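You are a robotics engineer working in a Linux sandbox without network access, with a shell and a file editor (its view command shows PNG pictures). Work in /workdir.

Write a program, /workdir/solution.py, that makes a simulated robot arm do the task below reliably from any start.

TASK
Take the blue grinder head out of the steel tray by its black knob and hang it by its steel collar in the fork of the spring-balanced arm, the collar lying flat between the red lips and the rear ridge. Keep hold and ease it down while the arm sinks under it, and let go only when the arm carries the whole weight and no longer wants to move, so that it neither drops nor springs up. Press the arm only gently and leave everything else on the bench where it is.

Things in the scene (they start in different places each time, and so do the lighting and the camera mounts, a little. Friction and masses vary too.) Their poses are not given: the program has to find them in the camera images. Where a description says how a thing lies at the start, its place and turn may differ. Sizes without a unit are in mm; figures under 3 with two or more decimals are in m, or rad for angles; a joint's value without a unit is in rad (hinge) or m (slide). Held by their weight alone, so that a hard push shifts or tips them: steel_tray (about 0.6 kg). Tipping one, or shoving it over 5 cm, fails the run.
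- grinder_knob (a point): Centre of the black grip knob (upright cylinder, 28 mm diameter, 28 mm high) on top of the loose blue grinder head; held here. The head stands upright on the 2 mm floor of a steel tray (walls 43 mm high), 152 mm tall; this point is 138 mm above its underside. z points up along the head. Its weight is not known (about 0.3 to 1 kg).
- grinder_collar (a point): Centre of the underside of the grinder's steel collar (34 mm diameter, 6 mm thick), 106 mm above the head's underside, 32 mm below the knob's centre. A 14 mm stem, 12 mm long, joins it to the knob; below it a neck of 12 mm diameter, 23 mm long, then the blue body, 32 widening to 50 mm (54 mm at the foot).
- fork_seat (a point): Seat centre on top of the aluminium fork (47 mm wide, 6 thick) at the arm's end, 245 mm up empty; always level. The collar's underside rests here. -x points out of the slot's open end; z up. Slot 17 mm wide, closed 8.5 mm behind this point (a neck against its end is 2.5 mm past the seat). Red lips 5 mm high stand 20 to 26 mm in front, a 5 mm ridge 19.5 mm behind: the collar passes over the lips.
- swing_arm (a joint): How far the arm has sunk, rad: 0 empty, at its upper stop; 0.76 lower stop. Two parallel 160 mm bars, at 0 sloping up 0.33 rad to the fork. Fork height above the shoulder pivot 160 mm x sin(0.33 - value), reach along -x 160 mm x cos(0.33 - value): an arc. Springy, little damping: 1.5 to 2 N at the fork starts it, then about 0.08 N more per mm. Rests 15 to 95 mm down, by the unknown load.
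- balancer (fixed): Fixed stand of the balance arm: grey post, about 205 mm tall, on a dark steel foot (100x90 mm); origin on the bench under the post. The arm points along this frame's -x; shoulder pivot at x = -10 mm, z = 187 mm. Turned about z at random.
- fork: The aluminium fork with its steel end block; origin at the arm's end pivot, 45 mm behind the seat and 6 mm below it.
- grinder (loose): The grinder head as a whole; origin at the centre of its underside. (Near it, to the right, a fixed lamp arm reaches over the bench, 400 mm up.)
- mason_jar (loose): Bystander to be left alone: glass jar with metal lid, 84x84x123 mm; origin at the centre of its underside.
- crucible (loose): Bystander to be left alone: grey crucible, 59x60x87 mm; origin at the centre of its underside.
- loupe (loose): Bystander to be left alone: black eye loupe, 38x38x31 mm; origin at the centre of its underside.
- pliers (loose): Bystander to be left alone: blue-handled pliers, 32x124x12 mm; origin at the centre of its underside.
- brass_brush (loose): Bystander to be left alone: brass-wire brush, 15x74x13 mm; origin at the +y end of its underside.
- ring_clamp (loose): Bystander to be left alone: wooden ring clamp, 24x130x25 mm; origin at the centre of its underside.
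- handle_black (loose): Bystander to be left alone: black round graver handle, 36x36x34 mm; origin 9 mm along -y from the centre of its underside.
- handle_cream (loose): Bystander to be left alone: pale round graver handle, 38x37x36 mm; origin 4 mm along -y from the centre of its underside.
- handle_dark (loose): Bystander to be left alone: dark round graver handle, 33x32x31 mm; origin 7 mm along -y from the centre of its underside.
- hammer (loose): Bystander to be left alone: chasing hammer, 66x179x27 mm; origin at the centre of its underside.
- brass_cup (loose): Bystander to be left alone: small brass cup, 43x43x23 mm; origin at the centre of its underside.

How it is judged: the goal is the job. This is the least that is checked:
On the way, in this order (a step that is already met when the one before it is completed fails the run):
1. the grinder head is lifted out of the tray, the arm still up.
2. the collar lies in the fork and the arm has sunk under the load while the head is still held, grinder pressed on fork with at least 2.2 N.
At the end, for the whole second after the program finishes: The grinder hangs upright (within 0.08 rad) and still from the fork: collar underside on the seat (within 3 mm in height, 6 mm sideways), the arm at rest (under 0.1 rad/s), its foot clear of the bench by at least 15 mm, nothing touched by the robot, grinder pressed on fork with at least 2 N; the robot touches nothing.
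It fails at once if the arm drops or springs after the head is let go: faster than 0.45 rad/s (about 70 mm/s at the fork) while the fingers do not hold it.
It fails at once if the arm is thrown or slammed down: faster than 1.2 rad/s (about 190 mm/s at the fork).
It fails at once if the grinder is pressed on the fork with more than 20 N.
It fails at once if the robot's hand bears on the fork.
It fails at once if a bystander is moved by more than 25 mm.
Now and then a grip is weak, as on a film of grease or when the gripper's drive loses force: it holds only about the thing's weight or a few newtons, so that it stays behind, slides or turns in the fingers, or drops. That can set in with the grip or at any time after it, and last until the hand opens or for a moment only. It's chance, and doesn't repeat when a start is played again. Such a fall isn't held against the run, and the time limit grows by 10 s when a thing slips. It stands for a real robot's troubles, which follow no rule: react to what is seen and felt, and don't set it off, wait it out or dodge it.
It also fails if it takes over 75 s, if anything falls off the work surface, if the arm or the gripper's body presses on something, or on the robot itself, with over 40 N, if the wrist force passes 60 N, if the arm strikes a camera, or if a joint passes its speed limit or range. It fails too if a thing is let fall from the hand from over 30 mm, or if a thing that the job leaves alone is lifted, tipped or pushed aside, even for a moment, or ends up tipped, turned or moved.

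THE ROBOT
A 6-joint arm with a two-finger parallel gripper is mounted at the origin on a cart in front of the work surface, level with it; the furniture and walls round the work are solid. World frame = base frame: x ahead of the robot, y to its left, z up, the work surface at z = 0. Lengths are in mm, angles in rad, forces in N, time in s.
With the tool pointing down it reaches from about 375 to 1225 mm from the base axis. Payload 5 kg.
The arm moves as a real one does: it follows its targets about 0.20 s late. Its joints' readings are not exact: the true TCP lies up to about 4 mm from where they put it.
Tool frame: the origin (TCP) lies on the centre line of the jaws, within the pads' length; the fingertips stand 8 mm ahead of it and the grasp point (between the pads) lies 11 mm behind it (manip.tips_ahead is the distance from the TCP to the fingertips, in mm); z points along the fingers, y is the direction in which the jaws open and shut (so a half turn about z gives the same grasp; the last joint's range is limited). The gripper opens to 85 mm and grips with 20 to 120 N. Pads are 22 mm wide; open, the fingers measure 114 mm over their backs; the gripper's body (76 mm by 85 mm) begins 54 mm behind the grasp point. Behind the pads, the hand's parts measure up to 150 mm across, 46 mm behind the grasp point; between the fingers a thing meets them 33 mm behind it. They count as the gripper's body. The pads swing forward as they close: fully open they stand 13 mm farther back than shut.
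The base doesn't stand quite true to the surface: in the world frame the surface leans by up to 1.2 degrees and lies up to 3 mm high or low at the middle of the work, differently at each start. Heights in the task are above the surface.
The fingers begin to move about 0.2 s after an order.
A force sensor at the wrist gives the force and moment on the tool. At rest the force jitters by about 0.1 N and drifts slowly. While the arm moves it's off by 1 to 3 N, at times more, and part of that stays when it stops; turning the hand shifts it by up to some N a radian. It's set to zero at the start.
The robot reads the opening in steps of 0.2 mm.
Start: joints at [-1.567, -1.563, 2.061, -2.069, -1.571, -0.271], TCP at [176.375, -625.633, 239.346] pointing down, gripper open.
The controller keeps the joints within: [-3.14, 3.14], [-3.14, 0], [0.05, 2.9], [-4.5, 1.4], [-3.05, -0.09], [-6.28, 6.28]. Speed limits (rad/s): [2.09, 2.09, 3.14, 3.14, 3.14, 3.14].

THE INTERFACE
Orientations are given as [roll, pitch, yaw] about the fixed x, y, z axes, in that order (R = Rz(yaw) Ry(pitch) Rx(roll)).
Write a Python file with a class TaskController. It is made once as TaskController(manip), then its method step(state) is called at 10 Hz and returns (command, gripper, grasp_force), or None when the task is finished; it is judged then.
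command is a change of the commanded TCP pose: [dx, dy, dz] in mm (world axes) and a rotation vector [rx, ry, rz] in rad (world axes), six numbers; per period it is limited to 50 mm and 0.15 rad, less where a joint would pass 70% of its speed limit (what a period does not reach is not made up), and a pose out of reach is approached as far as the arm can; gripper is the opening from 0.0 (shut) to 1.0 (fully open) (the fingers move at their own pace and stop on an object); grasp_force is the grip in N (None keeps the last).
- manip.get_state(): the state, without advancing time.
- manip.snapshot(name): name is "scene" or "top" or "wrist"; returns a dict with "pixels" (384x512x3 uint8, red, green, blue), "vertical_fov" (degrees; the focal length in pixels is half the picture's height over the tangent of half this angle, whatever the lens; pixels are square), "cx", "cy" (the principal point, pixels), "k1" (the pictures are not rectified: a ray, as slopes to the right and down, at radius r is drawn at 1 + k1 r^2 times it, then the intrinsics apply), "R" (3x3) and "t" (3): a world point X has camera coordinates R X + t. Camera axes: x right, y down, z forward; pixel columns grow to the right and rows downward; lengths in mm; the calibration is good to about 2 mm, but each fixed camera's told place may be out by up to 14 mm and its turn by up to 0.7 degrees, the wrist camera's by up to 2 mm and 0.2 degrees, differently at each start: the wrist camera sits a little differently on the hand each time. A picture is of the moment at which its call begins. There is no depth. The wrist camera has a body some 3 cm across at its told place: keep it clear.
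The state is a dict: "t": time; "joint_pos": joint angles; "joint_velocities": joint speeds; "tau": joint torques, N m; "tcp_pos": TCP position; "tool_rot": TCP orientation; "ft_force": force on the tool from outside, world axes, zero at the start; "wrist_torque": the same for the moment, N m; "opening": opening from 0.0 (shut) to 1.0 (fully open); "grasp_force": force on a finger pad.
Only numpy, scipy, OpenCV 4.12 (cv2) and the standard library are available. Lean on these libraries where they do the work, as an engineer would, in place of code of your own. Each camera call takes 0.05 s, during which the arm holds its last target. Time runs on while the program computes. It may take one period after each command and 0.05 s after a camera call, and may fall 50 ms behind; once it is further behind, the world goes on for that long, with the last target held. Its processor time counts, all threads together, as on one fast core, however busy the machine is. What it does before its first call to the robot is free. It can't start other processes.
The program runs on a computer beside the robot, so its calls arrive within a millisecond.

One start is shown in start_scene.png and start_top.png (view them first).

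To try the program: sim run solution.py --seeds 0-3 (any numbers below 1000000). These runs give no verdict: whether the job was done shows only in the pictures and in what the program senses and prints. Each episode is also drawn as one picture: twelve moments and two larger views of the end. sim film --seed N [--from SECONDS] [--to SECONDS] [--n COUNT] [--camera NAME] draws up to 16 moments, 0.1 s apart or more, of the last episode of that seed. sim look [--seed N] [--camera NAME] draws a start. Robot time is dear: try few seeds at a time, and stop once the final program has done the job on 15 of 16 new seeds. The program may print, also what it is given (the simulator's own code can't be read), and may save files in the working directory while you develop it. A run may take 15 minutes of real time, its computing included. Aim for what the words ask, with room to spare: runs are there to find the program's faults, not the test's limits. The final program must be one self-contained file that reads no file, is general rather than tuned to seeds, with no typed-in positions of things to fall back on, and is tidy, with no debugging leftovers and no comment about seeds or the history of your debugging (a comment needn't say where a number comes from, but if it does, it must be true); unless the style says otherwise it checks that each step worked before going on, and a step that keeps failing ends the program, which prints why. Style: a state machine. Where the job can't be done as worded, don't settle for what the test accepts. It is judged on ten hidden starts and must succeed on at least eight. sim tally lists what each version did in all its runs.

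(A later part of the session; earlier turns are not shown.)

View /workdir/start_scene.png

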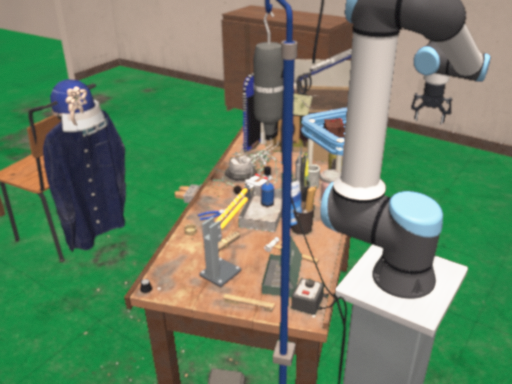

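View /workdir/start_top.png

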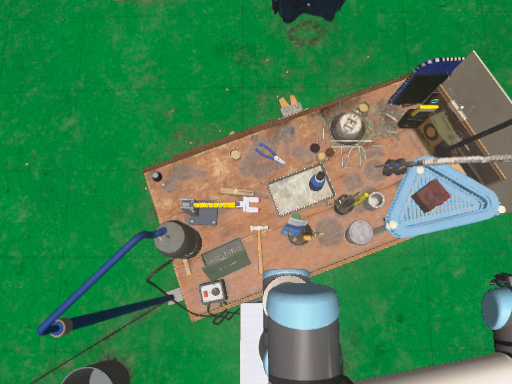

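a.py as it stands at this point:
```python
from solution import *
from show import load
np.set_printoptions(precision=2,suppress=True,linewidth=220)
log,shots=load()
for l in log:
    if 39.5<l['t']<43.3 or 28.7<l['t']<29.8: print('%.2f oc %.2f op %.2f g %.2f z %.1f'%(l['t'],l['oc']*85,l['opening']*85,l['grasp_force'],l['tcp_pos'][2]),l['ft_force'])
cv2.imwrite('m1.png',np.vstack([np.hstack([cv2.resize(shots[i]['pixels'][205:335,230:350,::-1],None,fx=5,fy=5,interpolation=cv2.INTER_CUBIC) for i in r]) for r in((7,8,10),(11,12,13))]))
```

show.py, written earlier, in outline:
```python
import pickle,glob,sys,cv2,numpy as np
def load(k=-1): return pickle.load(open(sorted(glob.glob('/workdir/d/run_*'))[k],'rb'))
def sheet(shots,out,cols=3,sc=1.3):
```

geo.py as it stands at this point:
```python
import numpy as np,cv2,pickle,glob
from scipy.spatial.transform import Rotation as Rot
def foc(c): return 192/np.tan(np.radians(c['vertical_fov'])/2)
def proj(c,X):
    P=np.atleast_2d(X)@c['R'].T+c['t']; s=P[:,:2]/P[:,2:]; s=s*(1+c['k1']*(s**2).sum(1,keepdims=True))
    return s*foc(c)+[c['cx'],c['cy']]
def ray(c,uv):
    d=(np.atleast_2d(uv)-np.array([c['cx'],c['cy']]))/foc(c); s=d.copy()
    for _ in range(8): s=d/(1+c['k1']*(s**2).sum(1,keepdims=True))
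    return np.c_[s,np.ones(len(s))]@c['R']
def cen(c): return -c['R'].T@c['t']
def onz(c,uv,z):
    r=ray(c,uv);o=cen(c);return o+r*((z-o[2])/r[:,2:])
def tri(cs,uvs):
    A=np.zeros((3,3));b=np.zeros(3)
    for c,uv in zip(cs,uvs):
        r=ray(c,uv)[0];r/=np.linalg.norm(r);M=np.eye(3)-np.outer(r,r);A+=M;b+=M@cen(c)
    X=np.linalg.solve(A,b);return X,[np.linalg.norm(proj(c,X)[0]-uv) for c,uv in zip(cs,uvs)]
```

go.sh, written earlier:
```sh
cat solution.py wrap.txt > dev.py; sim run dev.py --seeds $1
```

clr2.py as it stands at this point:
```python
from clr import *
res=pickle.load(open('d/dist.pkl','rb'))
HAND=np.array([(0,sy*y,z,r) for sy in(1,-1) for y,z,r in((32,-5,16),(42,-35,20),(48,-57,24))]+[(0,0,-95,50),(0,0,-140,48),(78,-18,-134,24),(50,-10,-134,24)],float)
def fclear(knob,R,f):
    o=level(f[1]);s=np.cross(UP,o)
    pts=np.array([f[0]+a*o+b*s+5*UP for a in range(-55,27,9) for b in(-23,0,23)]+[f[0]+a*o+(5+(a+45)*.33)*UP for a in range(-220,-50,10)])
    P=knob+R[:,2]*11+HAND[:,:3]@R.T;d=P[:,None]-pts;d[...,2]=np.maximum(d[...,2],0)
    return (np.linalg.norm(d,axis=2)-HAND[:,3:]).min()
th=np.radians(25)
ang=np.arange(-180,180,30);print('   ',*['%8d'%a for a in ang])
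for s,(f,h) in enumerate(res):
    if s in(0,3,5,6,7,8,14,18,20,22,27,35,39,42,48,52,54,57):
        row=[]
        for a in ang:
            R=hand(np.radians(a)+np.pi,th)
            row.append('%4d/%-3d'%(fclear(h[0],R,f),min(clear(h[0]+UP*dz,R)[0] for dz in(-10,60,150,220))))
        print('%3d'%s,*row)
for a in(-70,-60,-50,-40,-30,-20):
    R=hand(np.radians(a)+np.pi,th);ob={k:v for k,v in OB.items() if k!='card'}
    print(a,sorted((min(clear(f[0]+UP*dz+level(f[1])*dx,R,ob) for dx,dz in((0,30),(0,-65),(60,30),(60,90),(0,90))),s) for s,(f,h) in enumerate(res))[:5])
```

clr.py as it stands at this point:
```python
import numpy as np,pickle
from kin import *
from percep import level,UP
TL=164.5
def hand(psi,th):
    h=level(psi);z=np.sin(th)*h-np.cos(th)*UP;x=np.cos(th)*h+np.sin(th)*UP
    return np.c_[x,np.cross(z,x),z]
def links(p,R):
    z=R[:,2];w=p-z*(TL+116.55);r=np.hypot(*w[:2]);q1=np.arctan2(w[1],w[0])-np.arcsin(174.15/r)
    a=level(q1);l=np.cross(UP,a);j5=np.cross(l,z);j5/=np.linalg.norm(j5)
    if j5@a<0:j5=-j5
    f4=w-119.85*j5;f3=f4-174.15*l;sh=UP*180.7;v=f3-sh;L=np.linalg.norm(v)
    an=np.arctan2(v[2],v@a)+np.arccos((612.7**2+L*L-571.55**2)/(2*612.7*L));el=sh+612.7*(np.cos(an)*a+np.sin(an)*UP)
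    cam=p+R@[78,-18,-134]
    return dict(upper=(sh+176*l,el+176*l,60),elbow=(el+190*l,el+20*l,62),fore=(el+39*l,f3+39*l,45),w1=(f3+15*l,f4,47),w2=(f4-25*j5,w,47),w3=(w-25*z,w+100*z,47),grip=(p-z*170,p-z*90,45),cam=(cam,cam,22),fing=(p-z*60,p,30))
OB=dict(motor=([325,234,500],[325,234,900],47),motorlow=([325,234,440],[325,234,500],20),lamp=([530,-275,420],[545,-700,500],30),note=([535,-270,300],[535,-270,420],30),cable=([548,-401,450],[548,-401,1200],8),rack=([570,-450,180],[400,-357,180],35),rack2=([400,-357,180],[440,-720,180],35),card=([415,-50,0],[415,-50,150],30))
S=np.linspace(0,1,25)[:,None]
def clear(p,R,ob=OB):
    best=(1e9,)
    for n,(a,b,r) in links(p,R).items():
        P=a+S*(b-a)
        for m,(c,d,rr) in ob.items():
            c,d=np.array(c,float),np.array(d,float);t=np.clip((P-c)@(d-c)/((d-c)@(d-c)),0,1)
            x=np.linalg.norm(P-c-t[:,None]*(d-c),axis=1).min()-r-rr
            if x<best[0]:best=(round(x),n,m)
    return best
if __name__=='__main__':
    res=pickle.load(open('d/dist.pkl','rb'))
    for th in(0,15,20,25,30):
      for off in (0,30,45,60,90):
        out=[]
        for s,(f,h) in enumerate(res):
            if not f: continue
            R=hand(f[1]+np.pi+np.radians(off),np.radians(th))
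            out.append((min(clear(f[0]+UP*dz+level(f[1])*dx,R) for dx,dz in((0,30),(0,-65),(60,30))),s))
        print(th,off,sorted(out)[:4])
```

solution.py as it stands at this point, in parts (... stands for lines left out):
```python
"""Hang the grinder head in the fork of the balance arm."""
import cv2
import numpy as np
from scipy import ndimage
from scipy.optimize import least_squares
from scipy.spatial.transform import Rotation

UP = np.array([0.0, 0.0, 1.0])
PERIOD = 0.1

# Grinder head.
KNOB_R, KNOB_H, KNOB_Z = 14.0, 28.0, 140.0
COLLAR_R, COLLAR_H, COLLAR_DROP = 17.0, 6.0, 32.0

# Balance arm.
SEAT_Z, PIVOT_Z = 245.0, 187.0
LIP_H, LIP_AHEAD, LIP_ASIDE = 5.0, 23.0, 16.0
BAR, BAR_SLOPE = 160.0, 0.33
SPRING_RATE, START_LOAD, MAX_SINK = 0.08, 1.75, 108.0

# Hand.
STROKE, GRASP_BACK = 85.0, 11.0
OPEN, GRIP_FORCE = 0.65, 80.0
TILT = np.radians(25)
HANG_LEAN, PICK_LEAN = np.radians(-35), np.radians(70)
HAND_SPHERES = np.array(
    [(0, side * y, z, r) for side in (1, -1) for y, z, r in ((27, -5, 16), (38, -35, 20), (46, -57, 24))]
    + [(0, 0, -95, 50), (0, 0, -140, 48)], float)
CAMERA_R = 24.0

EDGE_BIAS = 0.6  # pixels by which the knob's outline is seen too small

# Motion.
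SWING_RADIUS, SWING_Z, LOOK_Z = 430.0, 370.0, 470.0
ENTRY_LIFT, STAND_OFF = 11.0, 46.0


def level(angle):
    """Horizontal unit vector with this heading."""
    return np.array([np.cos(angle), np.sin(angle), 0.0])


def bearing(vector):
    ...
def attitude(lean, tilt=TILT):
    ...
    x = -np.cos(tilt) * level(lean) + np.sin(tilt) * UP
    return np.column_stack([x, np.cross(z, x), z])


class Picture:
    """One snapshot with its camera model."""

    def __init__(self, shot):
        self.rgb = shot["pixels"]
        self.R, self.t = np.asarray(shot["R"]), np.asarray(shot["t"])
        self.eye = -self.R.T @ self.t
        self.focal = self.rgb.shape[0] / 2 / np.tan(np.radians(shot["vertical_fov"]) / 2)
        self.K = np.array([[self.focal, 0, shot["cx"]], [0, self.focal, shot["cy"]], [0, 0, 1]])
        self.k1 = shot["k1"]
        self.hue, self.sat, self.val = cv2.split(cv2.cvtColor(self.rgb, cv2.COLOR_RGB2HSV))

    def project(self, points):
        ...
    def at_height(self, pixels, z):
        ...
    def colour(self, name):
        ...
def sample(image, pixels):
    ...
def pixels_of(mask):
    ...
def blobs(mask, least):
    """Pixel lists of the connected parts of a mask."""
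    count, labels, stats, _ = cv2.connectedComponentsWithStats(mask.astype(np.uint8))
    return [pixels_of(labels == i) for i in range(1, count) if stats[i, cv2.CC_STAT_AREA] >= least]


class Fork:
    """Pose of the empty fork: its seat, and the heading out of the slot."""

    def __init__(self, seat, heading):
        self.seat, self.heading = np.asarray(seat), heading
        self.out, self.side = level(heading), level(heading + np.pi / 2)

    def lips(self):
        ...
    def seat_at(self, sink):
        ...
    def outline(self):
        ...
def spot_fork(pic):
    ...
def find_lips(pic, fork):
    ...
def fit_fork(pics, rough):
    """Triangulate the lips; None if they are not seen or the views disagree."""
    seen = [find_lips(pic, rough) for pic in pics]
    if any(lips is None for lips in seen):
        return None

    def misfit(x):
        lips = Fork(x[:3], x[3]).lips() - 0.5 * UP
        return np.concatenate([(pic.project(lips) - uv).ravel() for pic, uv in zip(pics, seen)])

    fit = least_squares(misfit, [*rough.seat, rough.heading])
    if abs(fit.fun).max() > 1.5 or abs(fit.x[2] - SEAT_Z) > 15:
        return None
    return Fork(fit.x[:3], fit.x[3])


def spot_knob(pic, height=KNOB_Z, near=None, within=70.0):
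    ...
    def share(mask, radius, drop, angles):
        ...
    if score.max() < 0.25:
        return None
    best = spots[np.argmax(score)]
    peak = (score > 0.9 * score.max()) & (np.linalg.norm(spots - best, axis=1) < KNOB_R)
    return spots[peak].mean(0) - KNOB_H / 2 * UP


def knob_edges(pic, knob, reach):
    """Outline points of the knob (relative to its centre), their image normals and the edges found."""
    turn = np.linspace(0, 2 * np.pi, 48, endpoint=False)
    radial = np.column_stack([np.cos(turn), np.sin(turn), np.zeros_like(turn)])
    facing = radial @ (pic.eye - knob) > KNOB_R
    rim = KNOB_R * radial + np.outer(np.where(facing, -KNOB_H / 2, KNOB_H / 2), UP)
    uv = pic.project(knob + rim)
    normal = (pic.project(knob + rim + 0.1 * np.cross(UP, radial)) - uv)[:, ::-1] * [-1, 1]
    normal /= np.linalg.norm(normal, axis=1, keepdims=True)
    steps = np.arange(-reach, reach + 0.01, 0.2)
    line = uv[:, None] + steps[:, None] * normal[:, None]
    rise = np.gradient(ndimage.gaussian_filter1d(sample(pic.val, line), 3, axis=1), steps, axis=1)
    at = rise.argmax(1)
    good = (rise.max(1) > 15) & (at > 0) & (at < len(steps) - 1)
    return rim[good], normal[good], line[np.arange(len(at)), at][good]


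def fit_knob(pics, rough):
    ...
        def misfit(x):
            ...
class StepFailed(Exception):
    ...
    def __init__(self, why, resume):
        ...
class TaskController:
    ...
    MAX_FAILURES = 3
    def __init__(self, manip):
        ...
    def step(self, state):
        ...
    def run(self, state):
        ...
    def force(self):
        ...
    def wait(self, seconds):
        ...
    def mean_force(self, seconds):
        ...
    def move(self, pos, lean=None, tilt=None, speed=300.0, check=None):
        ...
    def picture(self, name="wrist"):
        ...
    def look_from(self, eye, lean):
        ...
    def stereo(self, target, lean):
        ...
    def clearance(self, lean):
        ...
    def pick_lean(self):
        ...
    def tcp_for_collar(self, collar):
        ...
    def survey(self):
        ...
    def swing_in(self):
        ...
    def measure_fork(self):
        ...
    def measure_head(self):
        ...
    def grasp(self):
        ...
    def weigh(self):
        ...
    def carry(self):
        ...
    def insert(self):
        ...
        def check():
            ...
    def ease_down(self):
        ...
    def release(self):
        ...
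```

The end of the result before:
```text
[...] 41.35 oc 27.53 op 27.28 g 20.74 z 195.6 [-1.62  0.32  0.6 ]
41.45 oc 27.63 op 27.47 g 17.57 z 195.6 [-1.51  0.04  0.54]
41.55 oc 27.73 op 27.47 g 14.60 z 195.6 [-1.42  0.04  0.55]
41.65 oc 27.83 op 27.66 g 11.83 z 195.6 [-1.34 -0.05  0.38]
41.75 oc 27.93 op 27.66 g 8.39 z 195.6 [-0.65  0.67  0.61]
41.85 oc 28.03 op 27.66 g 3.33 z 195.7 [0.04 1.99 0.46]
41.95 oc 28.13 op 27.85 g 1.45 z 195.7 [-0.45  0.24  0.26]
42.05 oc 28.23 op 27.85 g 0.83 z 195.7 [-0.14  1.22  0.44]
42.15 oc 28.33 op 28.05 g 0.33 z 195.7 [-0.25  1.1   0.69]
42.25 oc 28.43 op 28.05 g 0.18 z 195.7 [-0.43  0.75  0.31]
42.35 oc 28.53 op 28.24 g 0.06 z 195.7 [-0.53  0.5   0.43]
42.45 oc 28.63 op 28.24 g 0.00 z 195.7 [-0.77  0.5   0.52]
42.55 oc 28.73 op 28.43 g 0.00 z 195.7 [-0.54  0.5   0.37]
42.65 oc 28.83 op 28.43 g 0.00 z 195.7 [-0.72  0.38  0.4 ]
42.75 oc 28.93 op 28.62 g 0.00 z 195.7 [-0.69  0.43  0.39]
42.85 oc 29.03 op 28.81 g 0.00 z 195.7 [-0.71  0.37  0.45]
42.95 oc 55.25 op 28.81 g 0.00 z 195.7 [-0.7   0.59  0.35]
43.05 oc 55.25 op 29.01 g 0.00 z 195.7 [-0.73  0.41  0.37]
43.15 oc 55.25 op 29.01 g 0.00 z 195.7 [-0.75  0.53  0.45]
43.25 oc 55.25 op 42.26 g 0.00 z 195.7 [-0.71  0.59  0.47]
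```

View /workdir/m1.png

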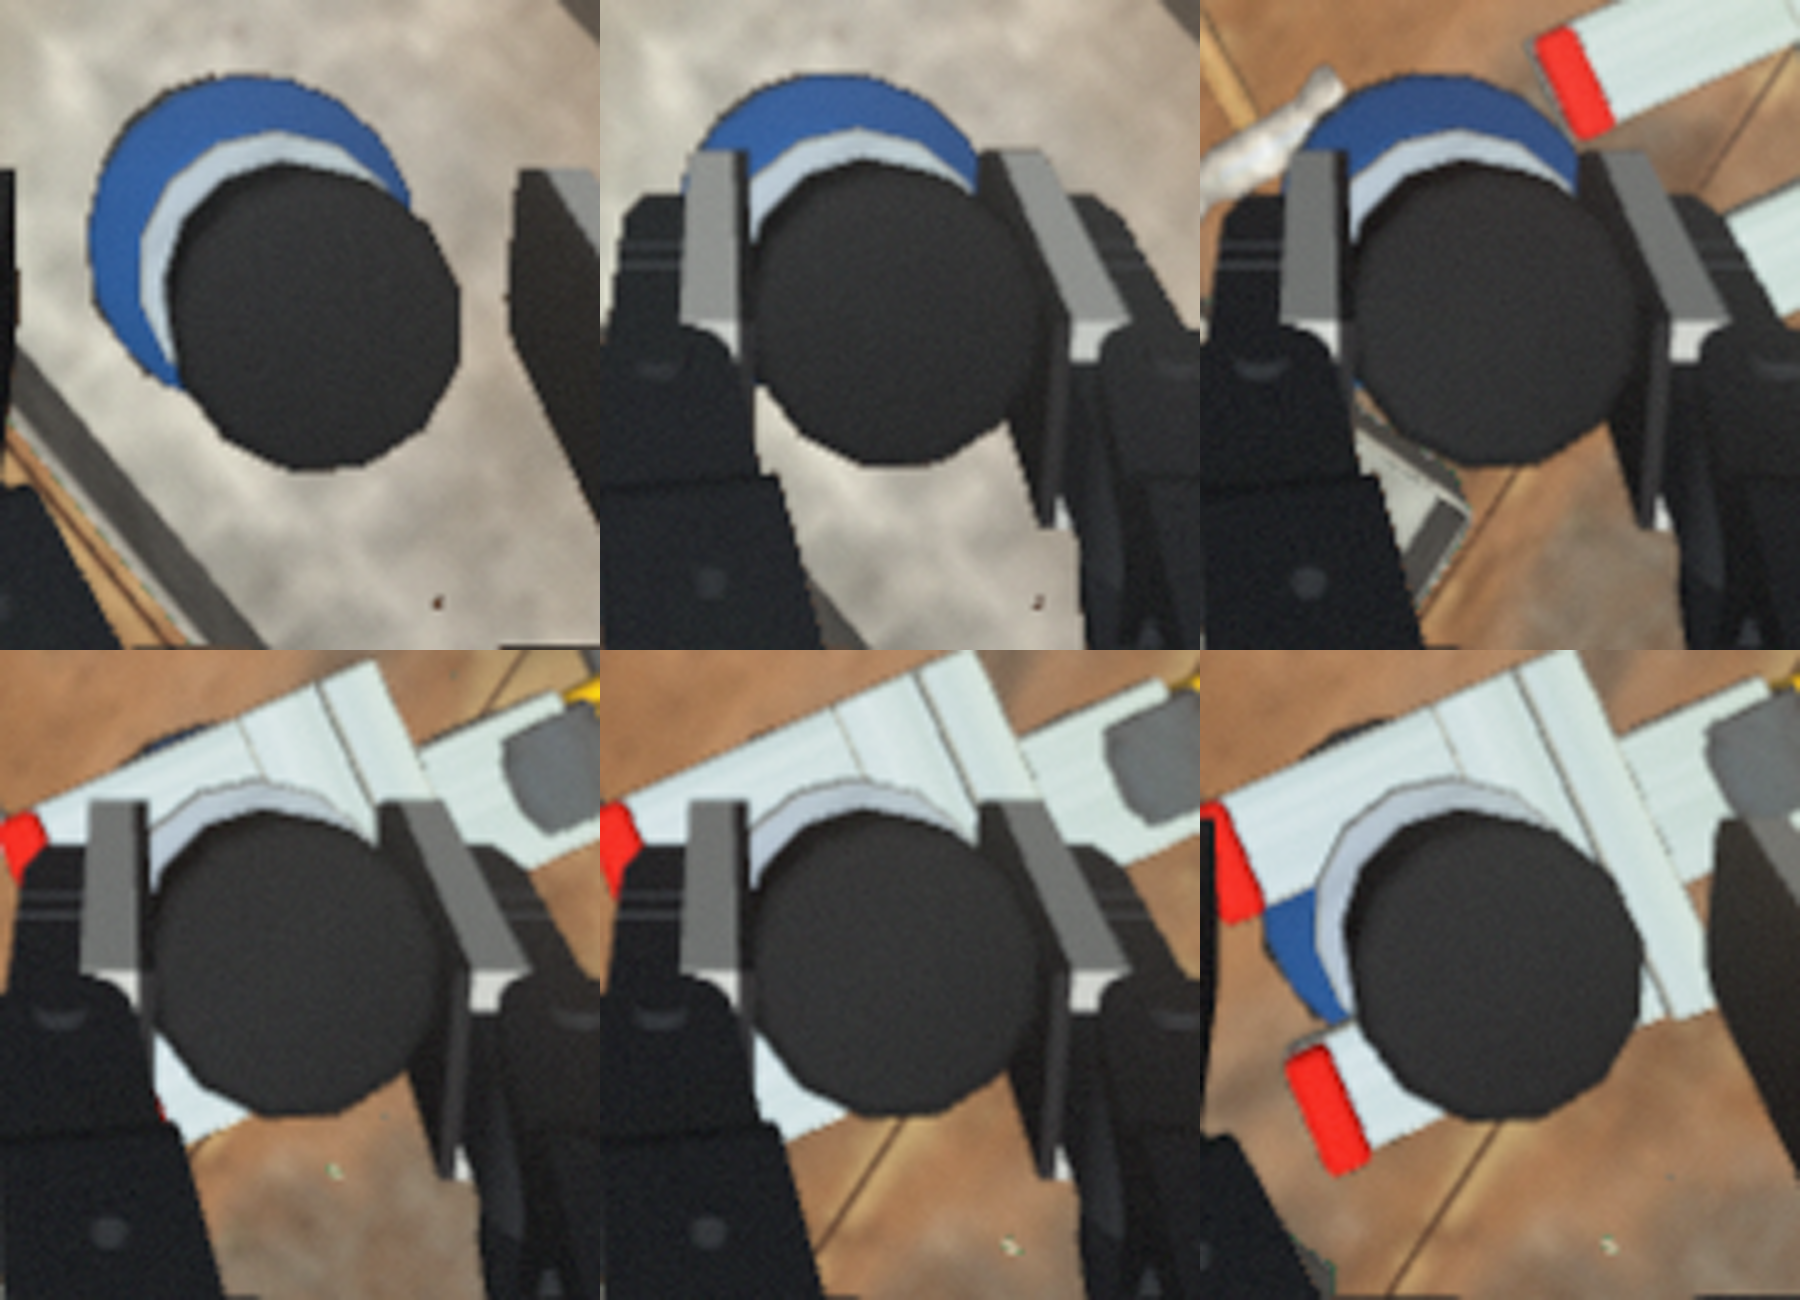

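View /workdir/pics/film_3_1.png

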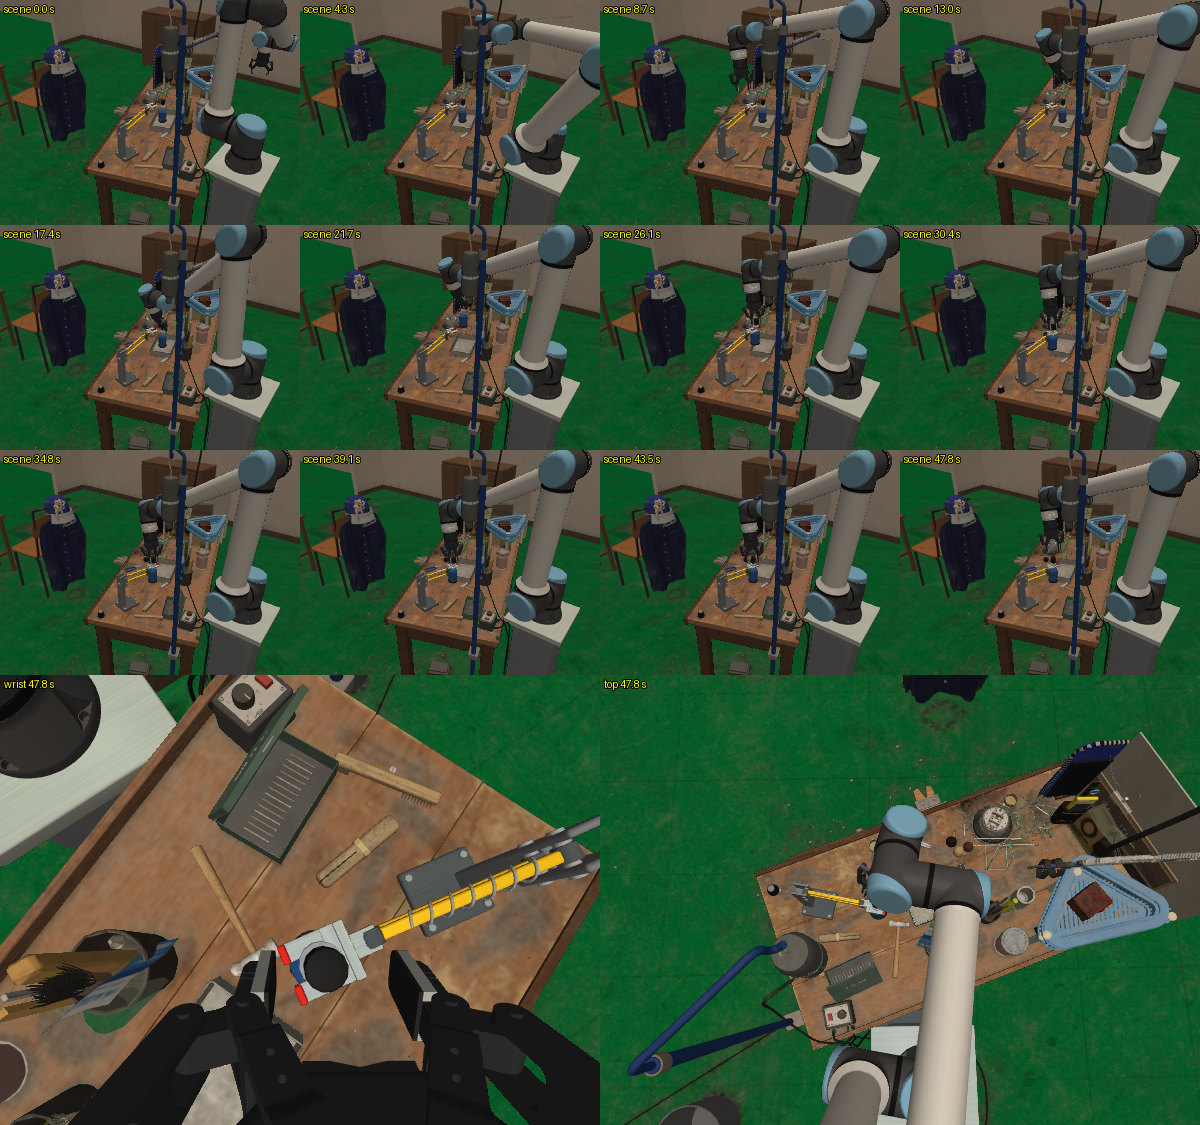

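```bash
cd /workdir; python3 - <<'E'
s=open('solution.py').read()
head=s[:s.index('def knob_edges')]
head=head.replace('''COLLAR_R, COLLAR_H, COLLAR_DROP = 17.0, 6.0, 32.0
''','''COLLAR_DROP = 32.0
WEIGHT_RANGE = 2.0, 13.0
''').replace('''STROKE, GRASP_BACK = 85.0, 11.0
OPEN, GRIP_FORCE = 0.65, 80.0
''','''STROKE, GRASP_BACK, GRASP_ABOVE = 85.0, 11.0, 2.0
OPEN, GRIP_FORCE, PAD_STIFFNESS = 55.0, 70.0, 40.0
''')
head=head.replace('''    def __init__(self, shot):
        self.rgb = shot["pixels"]
''','''    def __init__(self, shot):
        self.rgb = shot["pixels"]
''').replace('''    if abs(fit.fun).max() > 1.5 or abs(fit.x[2] - SEAT_Z) > 15:
        return None
    return Fork(fit.x[:3], fit.x[3])
''','''    return Fork(fit.x[:3], fit.x[3]) if abs(fit.fun).max() < 1.5 else None
''').replace('"""Pose of the empty fork: its seat','"""Pose of the fork: its seat')
body='''def knob_edges(pic, knob, radial, reach):
    """Outline points of the knob (relative to its centre), their image normals and the edges found.

    The edge is the first brightening on the way out from the knob.
    """
    facing = radial @ (pic.eye - knob) > KNOB_R
    rim = KNOB_R * radial + np.outer(np.where(facing, -KNOB_H / 2, KNOB_H / 2), UP)
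    uv = pic.project(knob + rim)
    normal = (pic.project(knob + rim + 0.1 * np.cross(UP, radial)) - uv)[:, ::-1] * [-1, 1]
    normal /= np.linalg.norm(normal, axis=1, keepdims=True)
    steps = np.arange(-reach, reach + 0.01, 0.2)
    line = uv[:, None] + steps[:, None] * normal[:, None]
    rise = np.gradient(ndimage.gaussian_filter1d(sample(pic.val, line), 3, axis=1), steps, axis=1)
    peak = (rise[:, 1:-1] > 10) & (rise[:, 1:-1] >= rise[:, :-2]) & (rise[:, 1:-1] > rise[:, 2:])
    good = peak.any(1)
    return rim[good], normal[good], line[np.arange(len(line)), peak.argmax(1) + 1][good]


def fit_knob(pics, rough, jaws=None):
    """Fit the knob's outline in the pictures, leaving out the sides that the jaws hide.

    Returns None unless most of the outline agrees with the fit.
    """
    radial = np.array([level(turn) for turn in np.linspace(0, 2 * np.pi, 64, endpoint=False)])
    if jaws is not None:
        radial = radial[abs(radial @ jaws) < 0.65]
    knob = np.array(rough)
    for reach in (9, 5, 2.5):
        edges = [knob_edges(pic, knob, radial, reach) for pic in pics]
        if min(len(rim) for rim, _, _ in edges) < 0.4 * len(radial):
            return None

        def misfit(x):
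            gaps = [((pic.project(x[:3] + rim) - found) * normal).sum(1) - x[3]
                    for pic, (rim, normal, found) in zip(pics, edges)]
            return np.concatenate(gaps + [[x[3] - EDGE_BIAS]])

        fit = least_squares(misfit, [*knob, EDGE_BIAS], loss="soft_l1", f_scale=0.4, ftol=1e-4)
        knob = fit.x[:3]
    return knob if (abs(fit.fun) < 0.9).sum() > 0.65 * len(radial) * len(pics) else None


class StepFailed(Exception):
    """A state's check did not pass; `resume` names the state that deals with it (None: stop)."""

    def __init__(self, why, resume):
        super().__init__(why)
        self.resume = resume


class TaskController:
    """Each state is a generator: it yields once per period and returns the next state's name."""

    MAX_FAILURES = 3

    def __init__(self, manip):
        self.manip = manip
        self.now = manip.get_state()
        rotation = self.rotation()
        self.pos = np.array(self.now["tcp_pos"])  # target pose: position, lean and tilt
        self.lean, self.tilt = bearing(-rotation[:, 0]), 0.0
        self.sent = self.pos, rotation
        self.gap = OPEN  # commanded opening
        self.camera = None  # wrist camera in the tool frame
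        self.fork = self.knob = None  # the empty fork, and the knob where it stands or hangs
        self.held = self.held_seen = None  # the knob in the tool frame: as measured, as seen between the jaws
        self.trail = []  # poses that lead back to where the head stood
        self.weight = self.empty = self.loaded = None  # wrist forces with an empty and a loaded hand
        self.sink = 0.0
        self.state = "survey"
        self.machine = self.run()

    def step(self, state):
        self.now = state
        try:
            next(self.machine)
        except StopIteration:
            return None
        rotation = attitude(self.lean, self.tilt)
        turn = Rotation.from_matrix(rotation @ self.sent[1].T).as_rotvec()
        command = np.r_[self.pos - self.sent[0], turn]
        self.sent = self.pos, rotation
        return command, self.gap / STROKE, GRIP_FORCE

    def run(self):
        failures = Counter()
        while self.state != "done":
            try:
                self.state = yield from getattr(self, self.state)()
            except StepFailed as failure:
                failures[self.state] += 1
                if failure.resume is None or failures[self.state] > self.MAX_FAILURES:
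                    print(f"Giving up in {self.state}: {failure}.")
                    yield from self.halt()
                    return
                print(f"{self.now['t']:.1f} s, {self.state}: {failure}.")
                self.state = failure.resume
        print("The grinder head hangs in the fork.")

    # Sensing.

    def rotation(self):
        return Rotation.from_euler("xyz", self.now["tool_rot"]).as_matrix()

    def force(self):
        return np.array(self.now["ft_force"])

    def opening(self):
        return self.now["opening"] * STROKE

    def mean_force(self, seconds, *checks):
        readings = []
        for _ in self.wait(seconds, *checks):
            yield
            readings.append(self.force())
        return np.mean(readings, axis=0)

    def picture(self, name="wrist"):
        self.now = self.manip.get_state()
        return Picture(self.manip.snapshot(name))

    def stereo(self, target, lean):
        """Two wrist pictures from either side, with the target clear of the fingers."""
        eyes = [np.r_[target[:2], LOOK_Z] + 35 * level(lean) + aside * level(lean + np.pi / 2)
                for aside in (-35, 35)]
        pics = []
        for eye in sorted(eyes, key=lambda eye: np.linalg.norm(eye - self.pos)):
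            yield from self.move(eye - attitude(lean) @ self.camera, self.no_bump(15), lean=lean, tilt=TILT)
            yield from self.settle()
            pics.append(self.picture())
        return pics

    def knob_in_hand(self, guess):
        """The knob between the jaws, in the tool frame, or None."""
        pic = self.picture()
        tcp, rotation = np.array(self.now["tcp_pos"]), self.rotation()
        knob = fit_knob([pic], tcp + rotation @ guess, jaws=rotation[:, 1])
        return None if knob is None else rotation.T @ (knob - tcp)

    def slip(self):
        """How far the knob has moved in the fingers since the grasp (world axes), or None if unseen."""
        seen = self.knob_in_hand(self.held_seen)
        return None if seen is None else self.rotation() @ (seen - self.held_seen)

    # Checks, made every period.

    def no_bump(self, limit, resume=None):
        before = self.force()

        def check():
            if np.linalg.norm(self.force() - before) > limit:
                raise StepFailed("something is in the way", resume)
        return check

    def still_held(self):
        if self.opening() < 2 * KNOB_R - 6:
            raise StepFailed("the head has slipped out of the fingers", "look_for_head")

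    def still_carried(self):
        """The weight must stay on the hand; a lost weight is told apart from a bump by the fingers."""
        self.still_held()
        if self.force()[2] > self.loaded[2] + max(0.8 * self.weight, 2.5) or self.now["grasp_force"] < 10:
            raise StepFailed("the hand no longer holds the head firmly", "put_back")

    # Moving.

    def wait(self, seconds, *checks):
        for _ in range(round(seconds / PERIOD)):
            yield
            for check in checks:
                check()

    def settle(self, *checks):
        """Let the arm catch up, and send again whatever the controller has cut off."""
        yield from self.wait(0.5, *checks)
        if np.linalg.norm(self.pos - self.now["tcp_pos"]) > 3:
            yield from self.wait(0.3, *checks)
            self.sent = np.array(self.now["tcp_pos"]), self.rotation()
            yield from self.wait(0.6, *checks)

    def halt(self):
        """Take the target back to where the arm is now."""
        self.pos = np.array(self.now["tcp_pos"])
        self.lean += (bearing(-self.rotation()[:, 0]) - self.lean + np.pi) % (2 * np.pi) - np.pi
        yield

    def move(self, pos, *checks, lean=None, tilt=None, speed=300.0):
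        """Smooth straight move of the target."""
        start = np.r_[self.pos, self.lean, self.tilt]
        way = np.r_[pos, self.lean if lean is None else lean, self.tilt if tilt is None else tilt] - start
        length, turn = np.linalg.norm(way[:3]), np.linalg.norm(way[3:])
        seconds = max(np.pi / 2 * length / speed, np.pi / 2 * turn / 1.2, np.sqrt(length / 150))
        count = int(np.ceil(seconds / PERIOD))
        for i in range(1, count + 1):
            pose = start + way * (1 - np.cos(np.pi * i / count)) / 2
            self.pos, self.lean, self.tilt = pose[:3], pose[3], pose[4]
            yield from self.wait(PERIOD, *checks)

    def rise_clear(self):
        """Open the fingers and go straight up to the height from which the pictures are taken."""
        self.gap = OPEN
        yield from self.wait(0.5)
        height = LOOK_Z - (attitude(self.lean) @ self.camera)[2]
        yield from self.move(np.r_[self.pos[:2], height], self.no_bump(15), speed=200)

    def take_knob(self, lean, resume):
        """Come straight down on the knob, close on it softly and note how it sits in the hand."""
        rotation = attitude(lean)
        goal = self.knob + GRASP_ABOVE * UP + GRASP_BACK * rotation[:, 2]
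        yield from self.move(np.r_[goal[:2], self.pos[2]], self.no_bump(15), lean=lean)
        clear = self.no_bump(6, resume)
        yield from self.move(goal + 30 * UP, clear, speed=180)
        yield from self.move(goal, clear, speed=70)
        self.gap = 2 * KNOB_R + 10
        yield from self.wait(0.4, clear)
        self.empty = yield from self.mean_force(0.8, clear)
        for self.gap in np.linspace(self.gap, 2 * KNOB_R - 4, 7):
            yield
        self.gap = 0.0
        yield from self.wait(0.5)
        self.held = rotation.T @ (self.knob - self.pos)
        self.held_seen = self.knob_in_hand(self.held)
        if abs(self.opening() - 2 * KNOB_R) > 4 or self.held_seen is None:
            raise StepFailed("the fingers have not closed on the knob", resume)
        self.held = self.held + rotation.T @ (rotation @ (self.held_seen - self.held) * [1, 1, 0])

    # Planning.

    def clearance(self, lean):
        """Least gap between the balance arm and the hand as it comes straight down on the knob."""
        spheres = np.vstack([HAND_SPHERES, [*self.camera, CAMERA_R]])
        centres = self.knob + (spheres[:, :3] + [0, 0, GRASP_BACK]) @ attitude(lean).T
        gap = centres[:, None] - self.fork.outline()
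        gap[..., 2] = np.maximum(gap[..., 2], 0)
        return (np.linalg.norm(gap, axis=2) - spheres[:, 3:]).min()

    def pick_lean(self):
        """Lean to the left, away from the lamp, unless the fork is in the way."""
        leans = np.radians(np.arange(-165, 170, 5))
        return max(leans, key=lambda lean: min(self.clearance(lean), 20) - 2 * abs(lean - PICK_LEAN))

    def collar_to(self, place):
        """TCP position that puts the collar's underside there."""
        return place + COLLAR_DROP * UP - attitude(HANG_LEAN) @ self.held

    def entry(self, ahead):
        """TCP position with the neck level with the fork, this far in front of the seat."""
        return self.collar_to(self.fork.seat + ahead * self.fork.out + ENTRY_LIFT * UP)

    def expected_sink(self):
        return (self.weight - START_LOAD) / SPRING_RATE

    # States of the job.

    def survey(self):
        yield
        self.camera = self.rotation().T @ (self.picture().eye - self.pos)
        top = self.picture("top")
        self.fork, self.knob = spot_fork(top), spot_knob(top)
        if self.fork is None or self.knob is None:
            raise StepFailed("the top camera does not show both the fork and the grinder head", "survey")
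        return "swing_in"

    def swing_in(self):
        """Come round to the bench high up and close to the base, short of the lamp."""
        start, end = bearing(self.pos), bearing(self.knob)
        clear = self.no_bump(20)
        yield from self.move(np.r_[0.8 * self.pos[:2], SWING_Z], clear)
        for angle, lean in (((start + end) / 2, self.lean - 0.3), (end + 0.1, 0.5)):
            yield from self.move(SWING_RADIUS * level(angle) + SWING_Z * UP, clear, lean=lean, speed=350)
        return "measure_fork"

    def measure_fork(self):
        pics = yield from self.stereo(self.fork.lips().mean(0), HANG_LEAN)
        fork = fit_fork(pics, self.fork)
        if fork is None or abs(fork.seat[2] - SEAT_Z) > 15:
            raise StepFailed("the fork's lips are not clearly seen", "measure_fork")
        self.knob = self.knob + (fork.seat - self.fork.seat) * [1, 1, 0]
        self.fork = fork
        return "measure_head"

    def measure_head(self):
        pics = yield from self.stereo(self.knob, self.pick_lean())
        for pic in pics:
            rough = spot_knob(pic, near=self.knob)
            knob = None if rough is None else fit_knob(pics, rough)
            if knob is not None and abs(knob[2] - KNOB_Z) < 15:
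                self.knob = knob
                return "grasp"
        raise StepFailed("no upright grinder head is seen", "measure_head")

    def grasp(self):
        yield from self.take_knob(self.pick_lean(), "let_stand")
        self.trail = [(self.pos, self.lean)]
        return "weigh"

    def weigh(self):
        """Lift the head just off the floor, feel its weight and see that it has come along."""
        yield from self.move(self.pos + 10 * UP, self.still_held, speed=40)
        yield from self.wait(0.4, self.still_held)
        self.loaded = yield from self.mean_force(0.8, self.still_held)
        self.weight = self.empty[2] - self.loaded[2]
        slip = self.slip()
        if (slip is None or np.linalg.norm(slip) > SLIP_LIMIT or self.now["grasp_force"] < GRIP_FORCE / 2
                or not WEIGHT_RANGE[0] < self.weight < WEIGHT_RANGE[1]):
            raise StepFailed("the grip does not hold", "put_back")
        return "lift"

    def lift(self):
        top = np.r_[self.pos[:2], self.entry(STAND_OFF)[2]]
        yield from self.move(top, self.still_carried, self.no_bump(10, "put_back"), speed=200)
        self.trail.append((self.pos, self.lean))
        slip = self.slip()
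        if slip is not None and np.linalg.norm(slip) > SLIP_LIMIT:
            raise StepFailed("the head slides in the fingers", "put_back")
        return "carry"

    def carry(self):
        """Go to the front of the slot without crossing the fork, and allow for any slip."""
        checks = self.still_carried, self.no_bump(10, "put_back")
        short = (self.entry(STAND_OFF) - self.pos) @ self.fork.out
        if short > 0:
            yield from self.move(self.pos + short * self.fork.out, *checks)
            self.trail.append((self.pos, self.lean))
        yield from self.move(self.entry(STAND_OFF), *checks, lean=HANG_LEAN, speed=220)
        self.trail.append((self.pos, self.lean))
        yield from self.settle(*checks)
        slip = self.slip()
        if slip is not None and np.linalg.norm(slip) > SLIP_LIMIT:
            print(f"The head has slid {np.linalg.norm(slip):.0f} mm in the fingers.")
            self.held = self.held + attitude(HANG_LEAN).T @ slip
            yield from self.move(self.entry(STAND_OFF), *checks)
        return "insert"

    def insert(self):
        """Slide the neck into the slot, with the collar above the lips."""
        clear = self.no_bump(max(5.0, 1.3 * self.weight), "put_back")
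        yield from self.move(self.entry(0), self.still_held, clear, speed=45)
        return "ease_down"

    def ease_down(self):
        """Follow the fork's arc down until the wrist feels none of the weight."""
        fork = self.fork
        yield from self.move(self.collar_to(fork.seat + 6 * UP), self.still_held, speed=30)
        yield from self.wait(0.3, self.still_held)
        unloaded = (yield from self.mean_force(0.7, self.still_held)) + self.weight * UP
        self.sink, give, resting = -6.0, np.zeros(3), []
        for _ in self.wait(20, self.still_held):
            push = self.force() - unloaded
            path = fork.seat_at(self.sink + 1) - fork.seat_at(self.sink)
            pull = push @ path
            if np.linalg.norm(push[:2]) > 10 or self.sink > MAX_SINK:
                raise StepFailed("the arm does not take the weight as it should", None)
            resting.append(pull)
            if self.sink > 5 and len(resting) > 12 and abs(np.mean(resting[-12:])) < 0.06 and np.ptp(resting[-12:]) < 0.7:
                self.unloaded = unloaded
                return "release"
            top_speed = 8 if self.sink < 4 else 20
            self.sink += PERIOD * np.clip(1.1 * pull / SPRING_RATE, -top_speed, top_speed)
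            if self.sink > 0:
                give = np.clip(give + 0.03 * push * [1, 1, 0], -3, 3)
            self.pos = self.collar_to(fork.seat_at(self.sink)) + give
            yield
        raise StepFailed("the arm does not come to rest", None)

    def release(self):
        """Let the grip fade, so that the pads' friction damps whatever motion is left."""
        self.knob = self.pos + attitude(self.lean) @ self.held
        self.gap = self.opening()
        for _ in self.wait(3.6):
            self.gap += np.clip(0.16 * self.now["grasp_force"] / PAD_STIFFNESS, 0.006, 0.25)
            yield
        for _ in self.wait(1.0):
            self.gap += 0.15
            yield
        self.after = yield from self.mean_force(0.8)
        return "verify"

    def verify(self):
        """See from above that the collar lies on the seat and that the arm stands still."""
        yield from self.rise_clear()
        rough = Fork(self.knob - COLLAR_DROP * UP, self.fork.heading)
        pics = yield from self.stereo(rough.lips().mean(0), HANG_LEAN)
        fork = fit_fork(pics, rough)
        knob = None if fork is None else fit_knob(pics, fork.seat + COLLAR_DROP * UP)
        if knob is None:
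            raise StepFailed("the head is not seen at rest in the fork", "verify")
        self.moved = knob - self.knob
        self.knob = knob
        off = self.off = knob - COLLAR_DROP * UP - fork.seat
        if np.linalg.norm(off[:2]) > 4.5 or abs(off[2]) > 4:
            raise StepFailed("the collar is off the seat", "take_from_fork")
        return "done"

    # States that recover from a failed step.

    def put_back(self):
        """Carry the head back the way it came and stand it down."""
        yield from self.halt()
        for pos, lean in reversed(self.trail[1:]):
            yield from self.move(pos, self.still_held, lean=lean, speed=220)
        floor = self.trail[0][0]
        if self.pos[2] > floor[2] + 30:
            yield from self.move(floor + 30 * UP, self.still_held, speed=220)
            yield from self.wait(0.3)
        while self.pos[2] > floor[2] and self.force()[2] < self.empty[2] + 2:
            self.pos = np.r_[floor[:2], max(self.pos[2] - 1.5, floor[2])]
            yield
        yield from self.wait(0.3)
        return "let_stand"

    def let_stand(self):
        yield from self.rise_clear()
        return "measure_head"

    def look_for_head(self):
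        """After a drop: the head hangs in the fork, or it stands somewhere below the hand."""
        yield from self.halt()
        over = self.pos + attitude(self.lean) @ self.held
        yield from self.rise_clear()
        if np.linalg.norm((over - self.fork.seat)[:2]) < 25:
            self.knob = self.fork.seat_at(self.expected_sink()) + COLLAR_DROP * UP
            return "find_in_fork"
        self.knob = np.r_[over[:2], KNOB_Z]
        return "measure_head"

    def find_in_fork(self):
        yield
        raise StepFailed("todo", None)

    def take_from_fork(self):
        yield
        raise StepFailed("todo", None)
'''
head=head.replace("import cv2","from collections import Counter\n\nimport cv2",1).replace("ENTRY_LIFT, STAND_OFF = 11.0, 46.0","ENTRY_LIFT, STAND_OFF = 11.0, 46.0\nSLIP_LIMIT = 4.0")
open('solution.py','w').write(head+body)
w=open('wrap.txt').read().replace("oc=s.opening","oc=s.gap/85").replace("'opening','grip_force',","'gap',")
w+='''    def slip(s):
        r=super().slip();print('slip',s.state,r,end='; ');return r
'''
open('wrap.txt','w').write(w)
E
cat > a.py <<'E'
from solution import *
from show import load
import time
np.set_printoptions(precision=2,suppress=True,linewidth=220)
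log,shots=load(1);V=log[0]['V']
print(fit_knob([Picture(s) for s in shots[4:6]],V['knob']+[2,-2,4]))
for i in (8,9,10,11,12):
    s=shots[i];st=s['st'];R=Rotation.from_euler('xyz',st['tool_rot']).as_matrix();t=time.time()
    for dz in(0,10,20):
        k=fit_knob([Picture(s)],st['tcp_pos']+R@V['held']+dz*UP,R[:,1]);print(s['tag'],k is not None and k-st['tcp_pos']-R@V['held'],round(time.time()-t,3),end=' ')
    print()
E
python3 a.py
cat > pathchk.py <<'E'
import solution as S,clr,pickle,numpy as np
from scipy.spatial.transform import Rotation
res=pickle.load(open('d/dist.pkl','rb'))
class M:
    def get_state(s): return dict(t=0,tcp_pos=np.array([176.4,-625.6,239.3]),tool_rot=[np.pi,0,-1.296],ft_force=np.zeros(3),opening=.31,grasp_force=70)
ob={k:v for k,v in clr.OB.items() if k!='card'};ob['brush']=([367,-71,0],[367,-71,150],20)
out=[]
for i,(f,h) in enumerate(res):
    c=S.TaskController(M());c.camera=np.array([78,-18,-134.]);c.fork=S.Fork(*f);c.knob=h[0];c.picture=lambda *a:None;c.settle=lambda *a:iter(());c.weight=5;c.loaded=np.zeros(3);c.slip=lambda:None
    c.knob_in_hand=lambda g:g
    w=(1e9,);T=0
    for n,g in(('swing',c.swing_in),('mf',lambda:c.stereo(c.fork.lips().mean(0),S.HANG_LEAN)),('mh',lambda:c.stereo(c.knob,c.pick_lean())),('grasp',c.grasp),('lift',c.lift),('carry',c.carry),('ins',c.insert),('down',lambda:c.move(c.pos-100*S.UP)),('rise',c.rise_clear),('ver',lambda:c.stereo(c.fork.lips().mean(0)+8*c.fork.out,S.HANG_LEAN))):
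        for _ in g():
            T+=.1;w=min(w,clr.clear(c.pos,S.attitude(c.lean,c.tilt),ob)+(n,))
    l=c.pick_lean();out.append((w,i,round(np.degrees(l)),round(c.clearance(l)),round(T)))
for o in sorted(out)[:14]:print(o)
print([o[1:] for o in out if o[2]!=70])
E
python3 pathchk.py
```

```text
[579.7  -80.53 135.98]
grasp 18.7 [-0.02  0.57 -2.05] 0.022 grasp 18.7 [-0.02  0.59 -2.13] 0.057 grasp 18.7 False 0.095 
weigh 20.4 [-0.01  0.57 -2.01] 0.025 weigh 20.4 [-0.   0.6 -2.2] 0.057 weigh 20.4 False 0.1 
carry 24.5 [ 0.62 -0.18 -2.05] 0.025 carry 24.5 [ 0.59 -0.21 -2.04] 0.057 carry 24.5 False 0.089 
insert 28.4 [ 0.58 -0.17 -1.85] 0.022 insert 28.4 [ 0.56 -0.19 -1.85] 0.06 insert 28.4 [ 0.58 -0.19 -1.87] 0.098 
release 35.9 [ 0.48 -0.23 -1.62] 0.023 release 35.9 [ 0.49 -0.23 -1.67] 0.056 release 35.9 False 0.096 
((-13, 'w2', 'motor', 'mh'), 27, 105, 21, 26)
((7, 'w2', 'motor', 'mh'), 3, 70, 48, 24)
((10, 'w2', 'motor', 'mh'), 34, 70, 46, 24)
((11, 'w2', 'motor', 'mh'), 13, 70, 48, 24)
((12, 'w2', 'motor', 'mh'), 29, 70, 70, 24)
((21, 'w2', 'motor', 'mh'), 47, 70, 105, 24)
((22, 'w2', 'motor', 'mh'), 26, 70, 101, 24)
((23, 'w1', 'note', 'grasp'), 5, -20, 20, 21)
((24, 'elbow', 'motor', 'swing'), 0, -65, 22, 21)
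((24, 'elbow', 'motor', 'swing'), 1, 70, 103, 24)
((24, 'elbow', 'motor', 'swing'), 2, 70, 88, 24)
((24, 'elbow', 'motor', 'swing'), 4, 70, 143, 24)
((24, 'elbow', 'motor', 'swing'), 6, 10, 21, 21)
((24, 'elbow', 'motor', 'swing'), 7, 70, 43, 24)
[(0, -65, 22, 21), (5, -20, 20, 21), (6, 10, 21, 21), (18, 50, 21, 23), (24, 25, 24, 22), (27, 105, 21, 26), (39, -25, 21, 21), (48, -145, 18, 25), (52, 5, 20, 21), (55, 45, 21, 23), (57, 55, 21, 23)]
```

```bash
cd /workdir; cat > a.py <<'E'
from geo import *
np.set_printoptions(precision=1,suppress=True)
d=pickle.load(open(glob.glob('d/start*')[0],'rb'))
T,S=d['top'],d['scene']
def t(n,a,b): print(n,tri([T,S],[np.array(a)/4,np.array(b)/4]))
t('hook',(600,955),(1052,20));t('hook',(670,940),(1052,20));t('bend',(145,1365),(1130,10))
E
python3 a.py
python3 - <<'E'
s=open('/workdir/clr.py').read()
s=s.replace("motor=([325,234,500],[325,234,900],47)","motor=([325,234,500],[325,234,680],47),hook=([325,234,700],[325,234,860],15),polearm=([325,234,850],[168,405,900],14),pole=([168,405,0],[168,405,900],18)")
open('/workdir/clr.py','w').write(s)
s=open('/workdir/solution.py').read()
s=s.replace("np.radians(-35), np.radians(70)","np.radians(-35), np.radians(50)")
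s=s.replace('''        """Lean to the left, away from the lamp, unless the fork is in the way."""
        leans = np.radians(np.arange(-165, 170, 5))
''','''        """Lean ahead and to the left, away from the lamp, unless the fork is in the way.

        Leaning further left than that would bring the wrist near the hanging motor.
        """
        leans = np.radians(np.r_[-165:65:5, 160, 165])
''').replace("+ 35 * level(lean) +","+ 25 * level(lean) +")
open('/workdir/solution.py','w').write(s)
E
sed -i 's/!=70/!=50/' pathchk.py; python3 pathchk.py
```

```text
hook (array([320. , 249.9, 796.5]), [np.float64(9.641354401027453), np.float64(7.314496845476433)])
hook (array([330.5, 225.8, 789.9]), [np.float64(6.67639428862612), np.float64(5.014319983197525)])
bend (array([172.4, 401.9, 841.7]), [np.float64(6.859599317148388), np.float64(5.701604046777987)])
((7, 'w2', 'motor', 'mh'), 27, 160, 46, 28)
((20, 'elbow', 'pole', 'swing'), 0, -65, 22, 21)
((20, 'elbow', 'pole', 'swing'), 1, 50, 119, 23)
((20, 'elbow', 'pole', 'swing'), 2, 50, 104, 23)
((20, 'elbow', 'pole', 'swing'), 3, 50, 34, 24)
((20, 'elbow', 'pole', 'swing'), 4, 50, 155, 23)
((20, 'elbow', 'pole', 'swing'), 5, -20, 20, 20)
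((20, 'elbow', 'pole', 'swing'), 7, 50, 53, 23)
((20, 'elbow', 'pole', 'swing'), 8, 50, 93, 23)
((20, 'elbow', 'pole', 'swing'), 9, 50, 157, 23)
((20, 'elbow', 'pole', 'swing'), 11, 50, 40, 23)
((20, 'elbow', 'pole', 'swing'), 12, 50, 56, 23)
((20, 'elbow', 'pole', 'swing'), 13, 50, 54, 23)
((20, 'elbow', 'pole', 'swing'), 14, 50, 102, 23)
[(0, -65, 22, 21), (5, -20, 20, 20), (6, 10, 21, 21), (24, 25, 24, 22), (27, 160, 46, 28), (39, -25, 21, 21), (48, -145, 18, 25), (52, 5, 20, 21), (55, 45, 21, 23)]
```

```bash
cd /workdir; sed -i 's/np.r_\[-165:65:5, 160, 165\]/np.arange(-165, 65, 5)/' solution.py; cat > a.py <<'E'
import clr,numpy as np,itertools
from solution import *
ob={k:v for k,v in clr.OB.items() if k!='card'};ob['tools']=([490,-220,0],[490,-220,190],45)
out=[]
for f,r,z in itertools.product((.8,.9,1),(430,460,490,520),(300,330,370)):
    w=(1e9,)
    for end in(-.21,.05):
        s=-1.296;W=[np.r_[176,-626,239,1.846],np.r_[f*176,-f*626,z,1.846],np.r_[r*level((s+end)/2)+z*UP,1.546],np.r_[r*level(end+.1)+z*UP,.5]]
        for a,b in zip(W,W[1:]):
            for u in np.linspace(0,1,12): p=a+(b-a)*u;w=min(w,clr.clear(p[:3],attitude(p[3],0),ob))
    out.append((w,f,r,z))
for o in sorted(out)[::-1][:12]:print(o)
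E
python3 a.py
```

```text
((41, 'elbow', 'pole'), 1, 430, 300)
((38, 'w2', 'motor'), 1, 460, 370)
((38, 'w2', 'motor'), 1, 460, 330)
((38, 'w2', 'motor'), 1, 460, 300)
((38, 'w2', 'motor'), 0.9, 460, 370)
((38, 'w2', 'motor'), 0.9, 460, 330)
((38, 'w2', 'motor'), 0.9, 460, 300)
((38, 'w2', 'motor'), 0.8, 460, 330)
((38, 'w2', 'motor'), 0.8, 460, 300)
((38, 'elbow', 'pole'), 0.9, 430, 300)
((37, 'w2', 'motor'), 1, 490, 370)
((37, 'w2', 'motor'), 1, 490, 330)
```

```bash
cd /workdir; sed -i 's/= 430.0, 370.0, 470.0/= 460.0, 340.0, 470.0/; s/0.8 \* self.pos\[:2\]/0.9 * self.pos[:2]/' solution.py; python3 pathchk.py | head -5; for s in 5 23 7; do bash go.sh $s; done
```

```text
((23, 'w1', 'note', 'grasp'), 5, -20, 20, 20)
((26, 'w2', 'motor', 'down'), 16, 50, 162, 23)
((28, 'w2', 'motor', 'down'), 23, 50, 235, 23)
((28, 'w2', 'motor', 'mf'), 22, 50, 86, 23)
((34, 'w2', 'motor', 'down'), 28, 50, 202, 23)
seed 5: ran (38.7 s)
  peaks (forces smoothed over 0.04 s; joint_speed as a share of its limit): {'wrist_N': 6.35, 'joint_speed': 0.58}
  printed:
    slip weigh [-0.11 -0.02  0.3 ]; slip lift [-0.08 -0.06  0.71]; slip carry [-0.13 -0.07  0.37]; The grinder head hangs in the fork.
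    lean=-0.61 knob=[487.46   0.27 223.59] held=[-1.33 -0.34 -9.41] held_seen=[-2.61 -0.34 -6.67] weight=5.55 empty=[ 0.76 -0.53 -0.22] loaded=[ 0.65 -0.4  -5.77] sink=48.04 unloaded=[ 0.78 -0.63 -0.04] after=[ 0.66 -0.74 -0.15] moved=[-0.63  0.05 -0.22] off=[-0.61 -0.13  0.38] seat=[487.94   8.05 239.85] heading=-1.52
    survey@0.0 swing_in@0.1 measure_fork@4.2 measure_head@7.5 grasp@10.1 weigh@15.3 lift@16.9 carry@18.1 insert@19.4 ease_down@21.2 release@28.1 verify@33.5 done@37.4
seed 5 drawn, picture: /workdir/pics/film_4_5.png
1 run
seed 23: ran (41.7 s)
  peaks (forces smoothed over 0.04 s; joint_speed as a share of its limit): {'wrist_N': 7.51, 'joint_speed': 0.59}
  printed:
    slip weigh [ 0.01 -0.02 -0.05]; slip lift [ 0.    0.   -0.02]; slip carry [ 0.06 -0.14  0.01]; The grinder head hangs in the fork.
    lean=-0.61 knob=[456.74 221.24 213.4 ] held=[-0.63 -0.43 -9.09] held_seen=[-1.49 -0.43 -7.25] weight=6.76 empty=[-0.27 -0.54  0.07] loaded=[-0.16 -0.61 -6.69] sink=64.68 unloaded=[-0.97 -0.7   0.26] after=[-1.1  -0.65  0.09] moved=[-0.4  -0.18  1.21] off=[-0.84  0.08 -0.96] seat=[459.77 229.72 244.87] heading=-1.87
    survey@0.0 swing_in@0.1 measure_fork@4.0 measure_head@7.3 grasp@11.2 weigh@16.3 lift@17.9 carry@19.1 insert@21.9 ease_down@23.7 release@31.1 verify@36.5 done@40.4
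seed 23 drawn, picture: /workdir/pics/film_5_23.png
1 run
seed 7: ran (39.6 s)
  peaks (forces smoothed over 0.04 s; joint_speed as a share of its limit): {'wrist_N': 4.24, 'joint_speed': 0.57}
  printed:
    slip weigh [-0.01 -0.03  0.03]; slip lift [ 0.03 -0.01 -0.04]; slip carry [-0.13 -0.14  0.33]; The grinder head hangs in the fork.
    lean=-0.61 knob=[426.71  -2.19 252.68] held=[-0.7  -0.92 -9.12] held_seen=[-1.62 -0.92 -7.13] weight=3.66 empty=[-0.07 -0.34 -0.  ] loaded=[ 0.06 -0.23 -3.67] sink=23.03 unloaded=[-0.3  -0.44  0.18] after=[-0.32 -0.44  0.06] moved=[-0.58 -0.43  1.47] off=[-0.57 -0.85  0.46] seat=[428.88   3.77 242.23] heading=-1.84
    survey@0.0 swing_in@0.1 measure_fork@4.1 measure_head@7.5 grasp@11.2 weigh@16.4 lift@18.1 carry@19.2 insert@21.9 ease_down@23.7 release@29.2 verify@34.6 done@38.2
seed 7 drawn, picture: /workdir/pics/film_6_7.png
1 run
```

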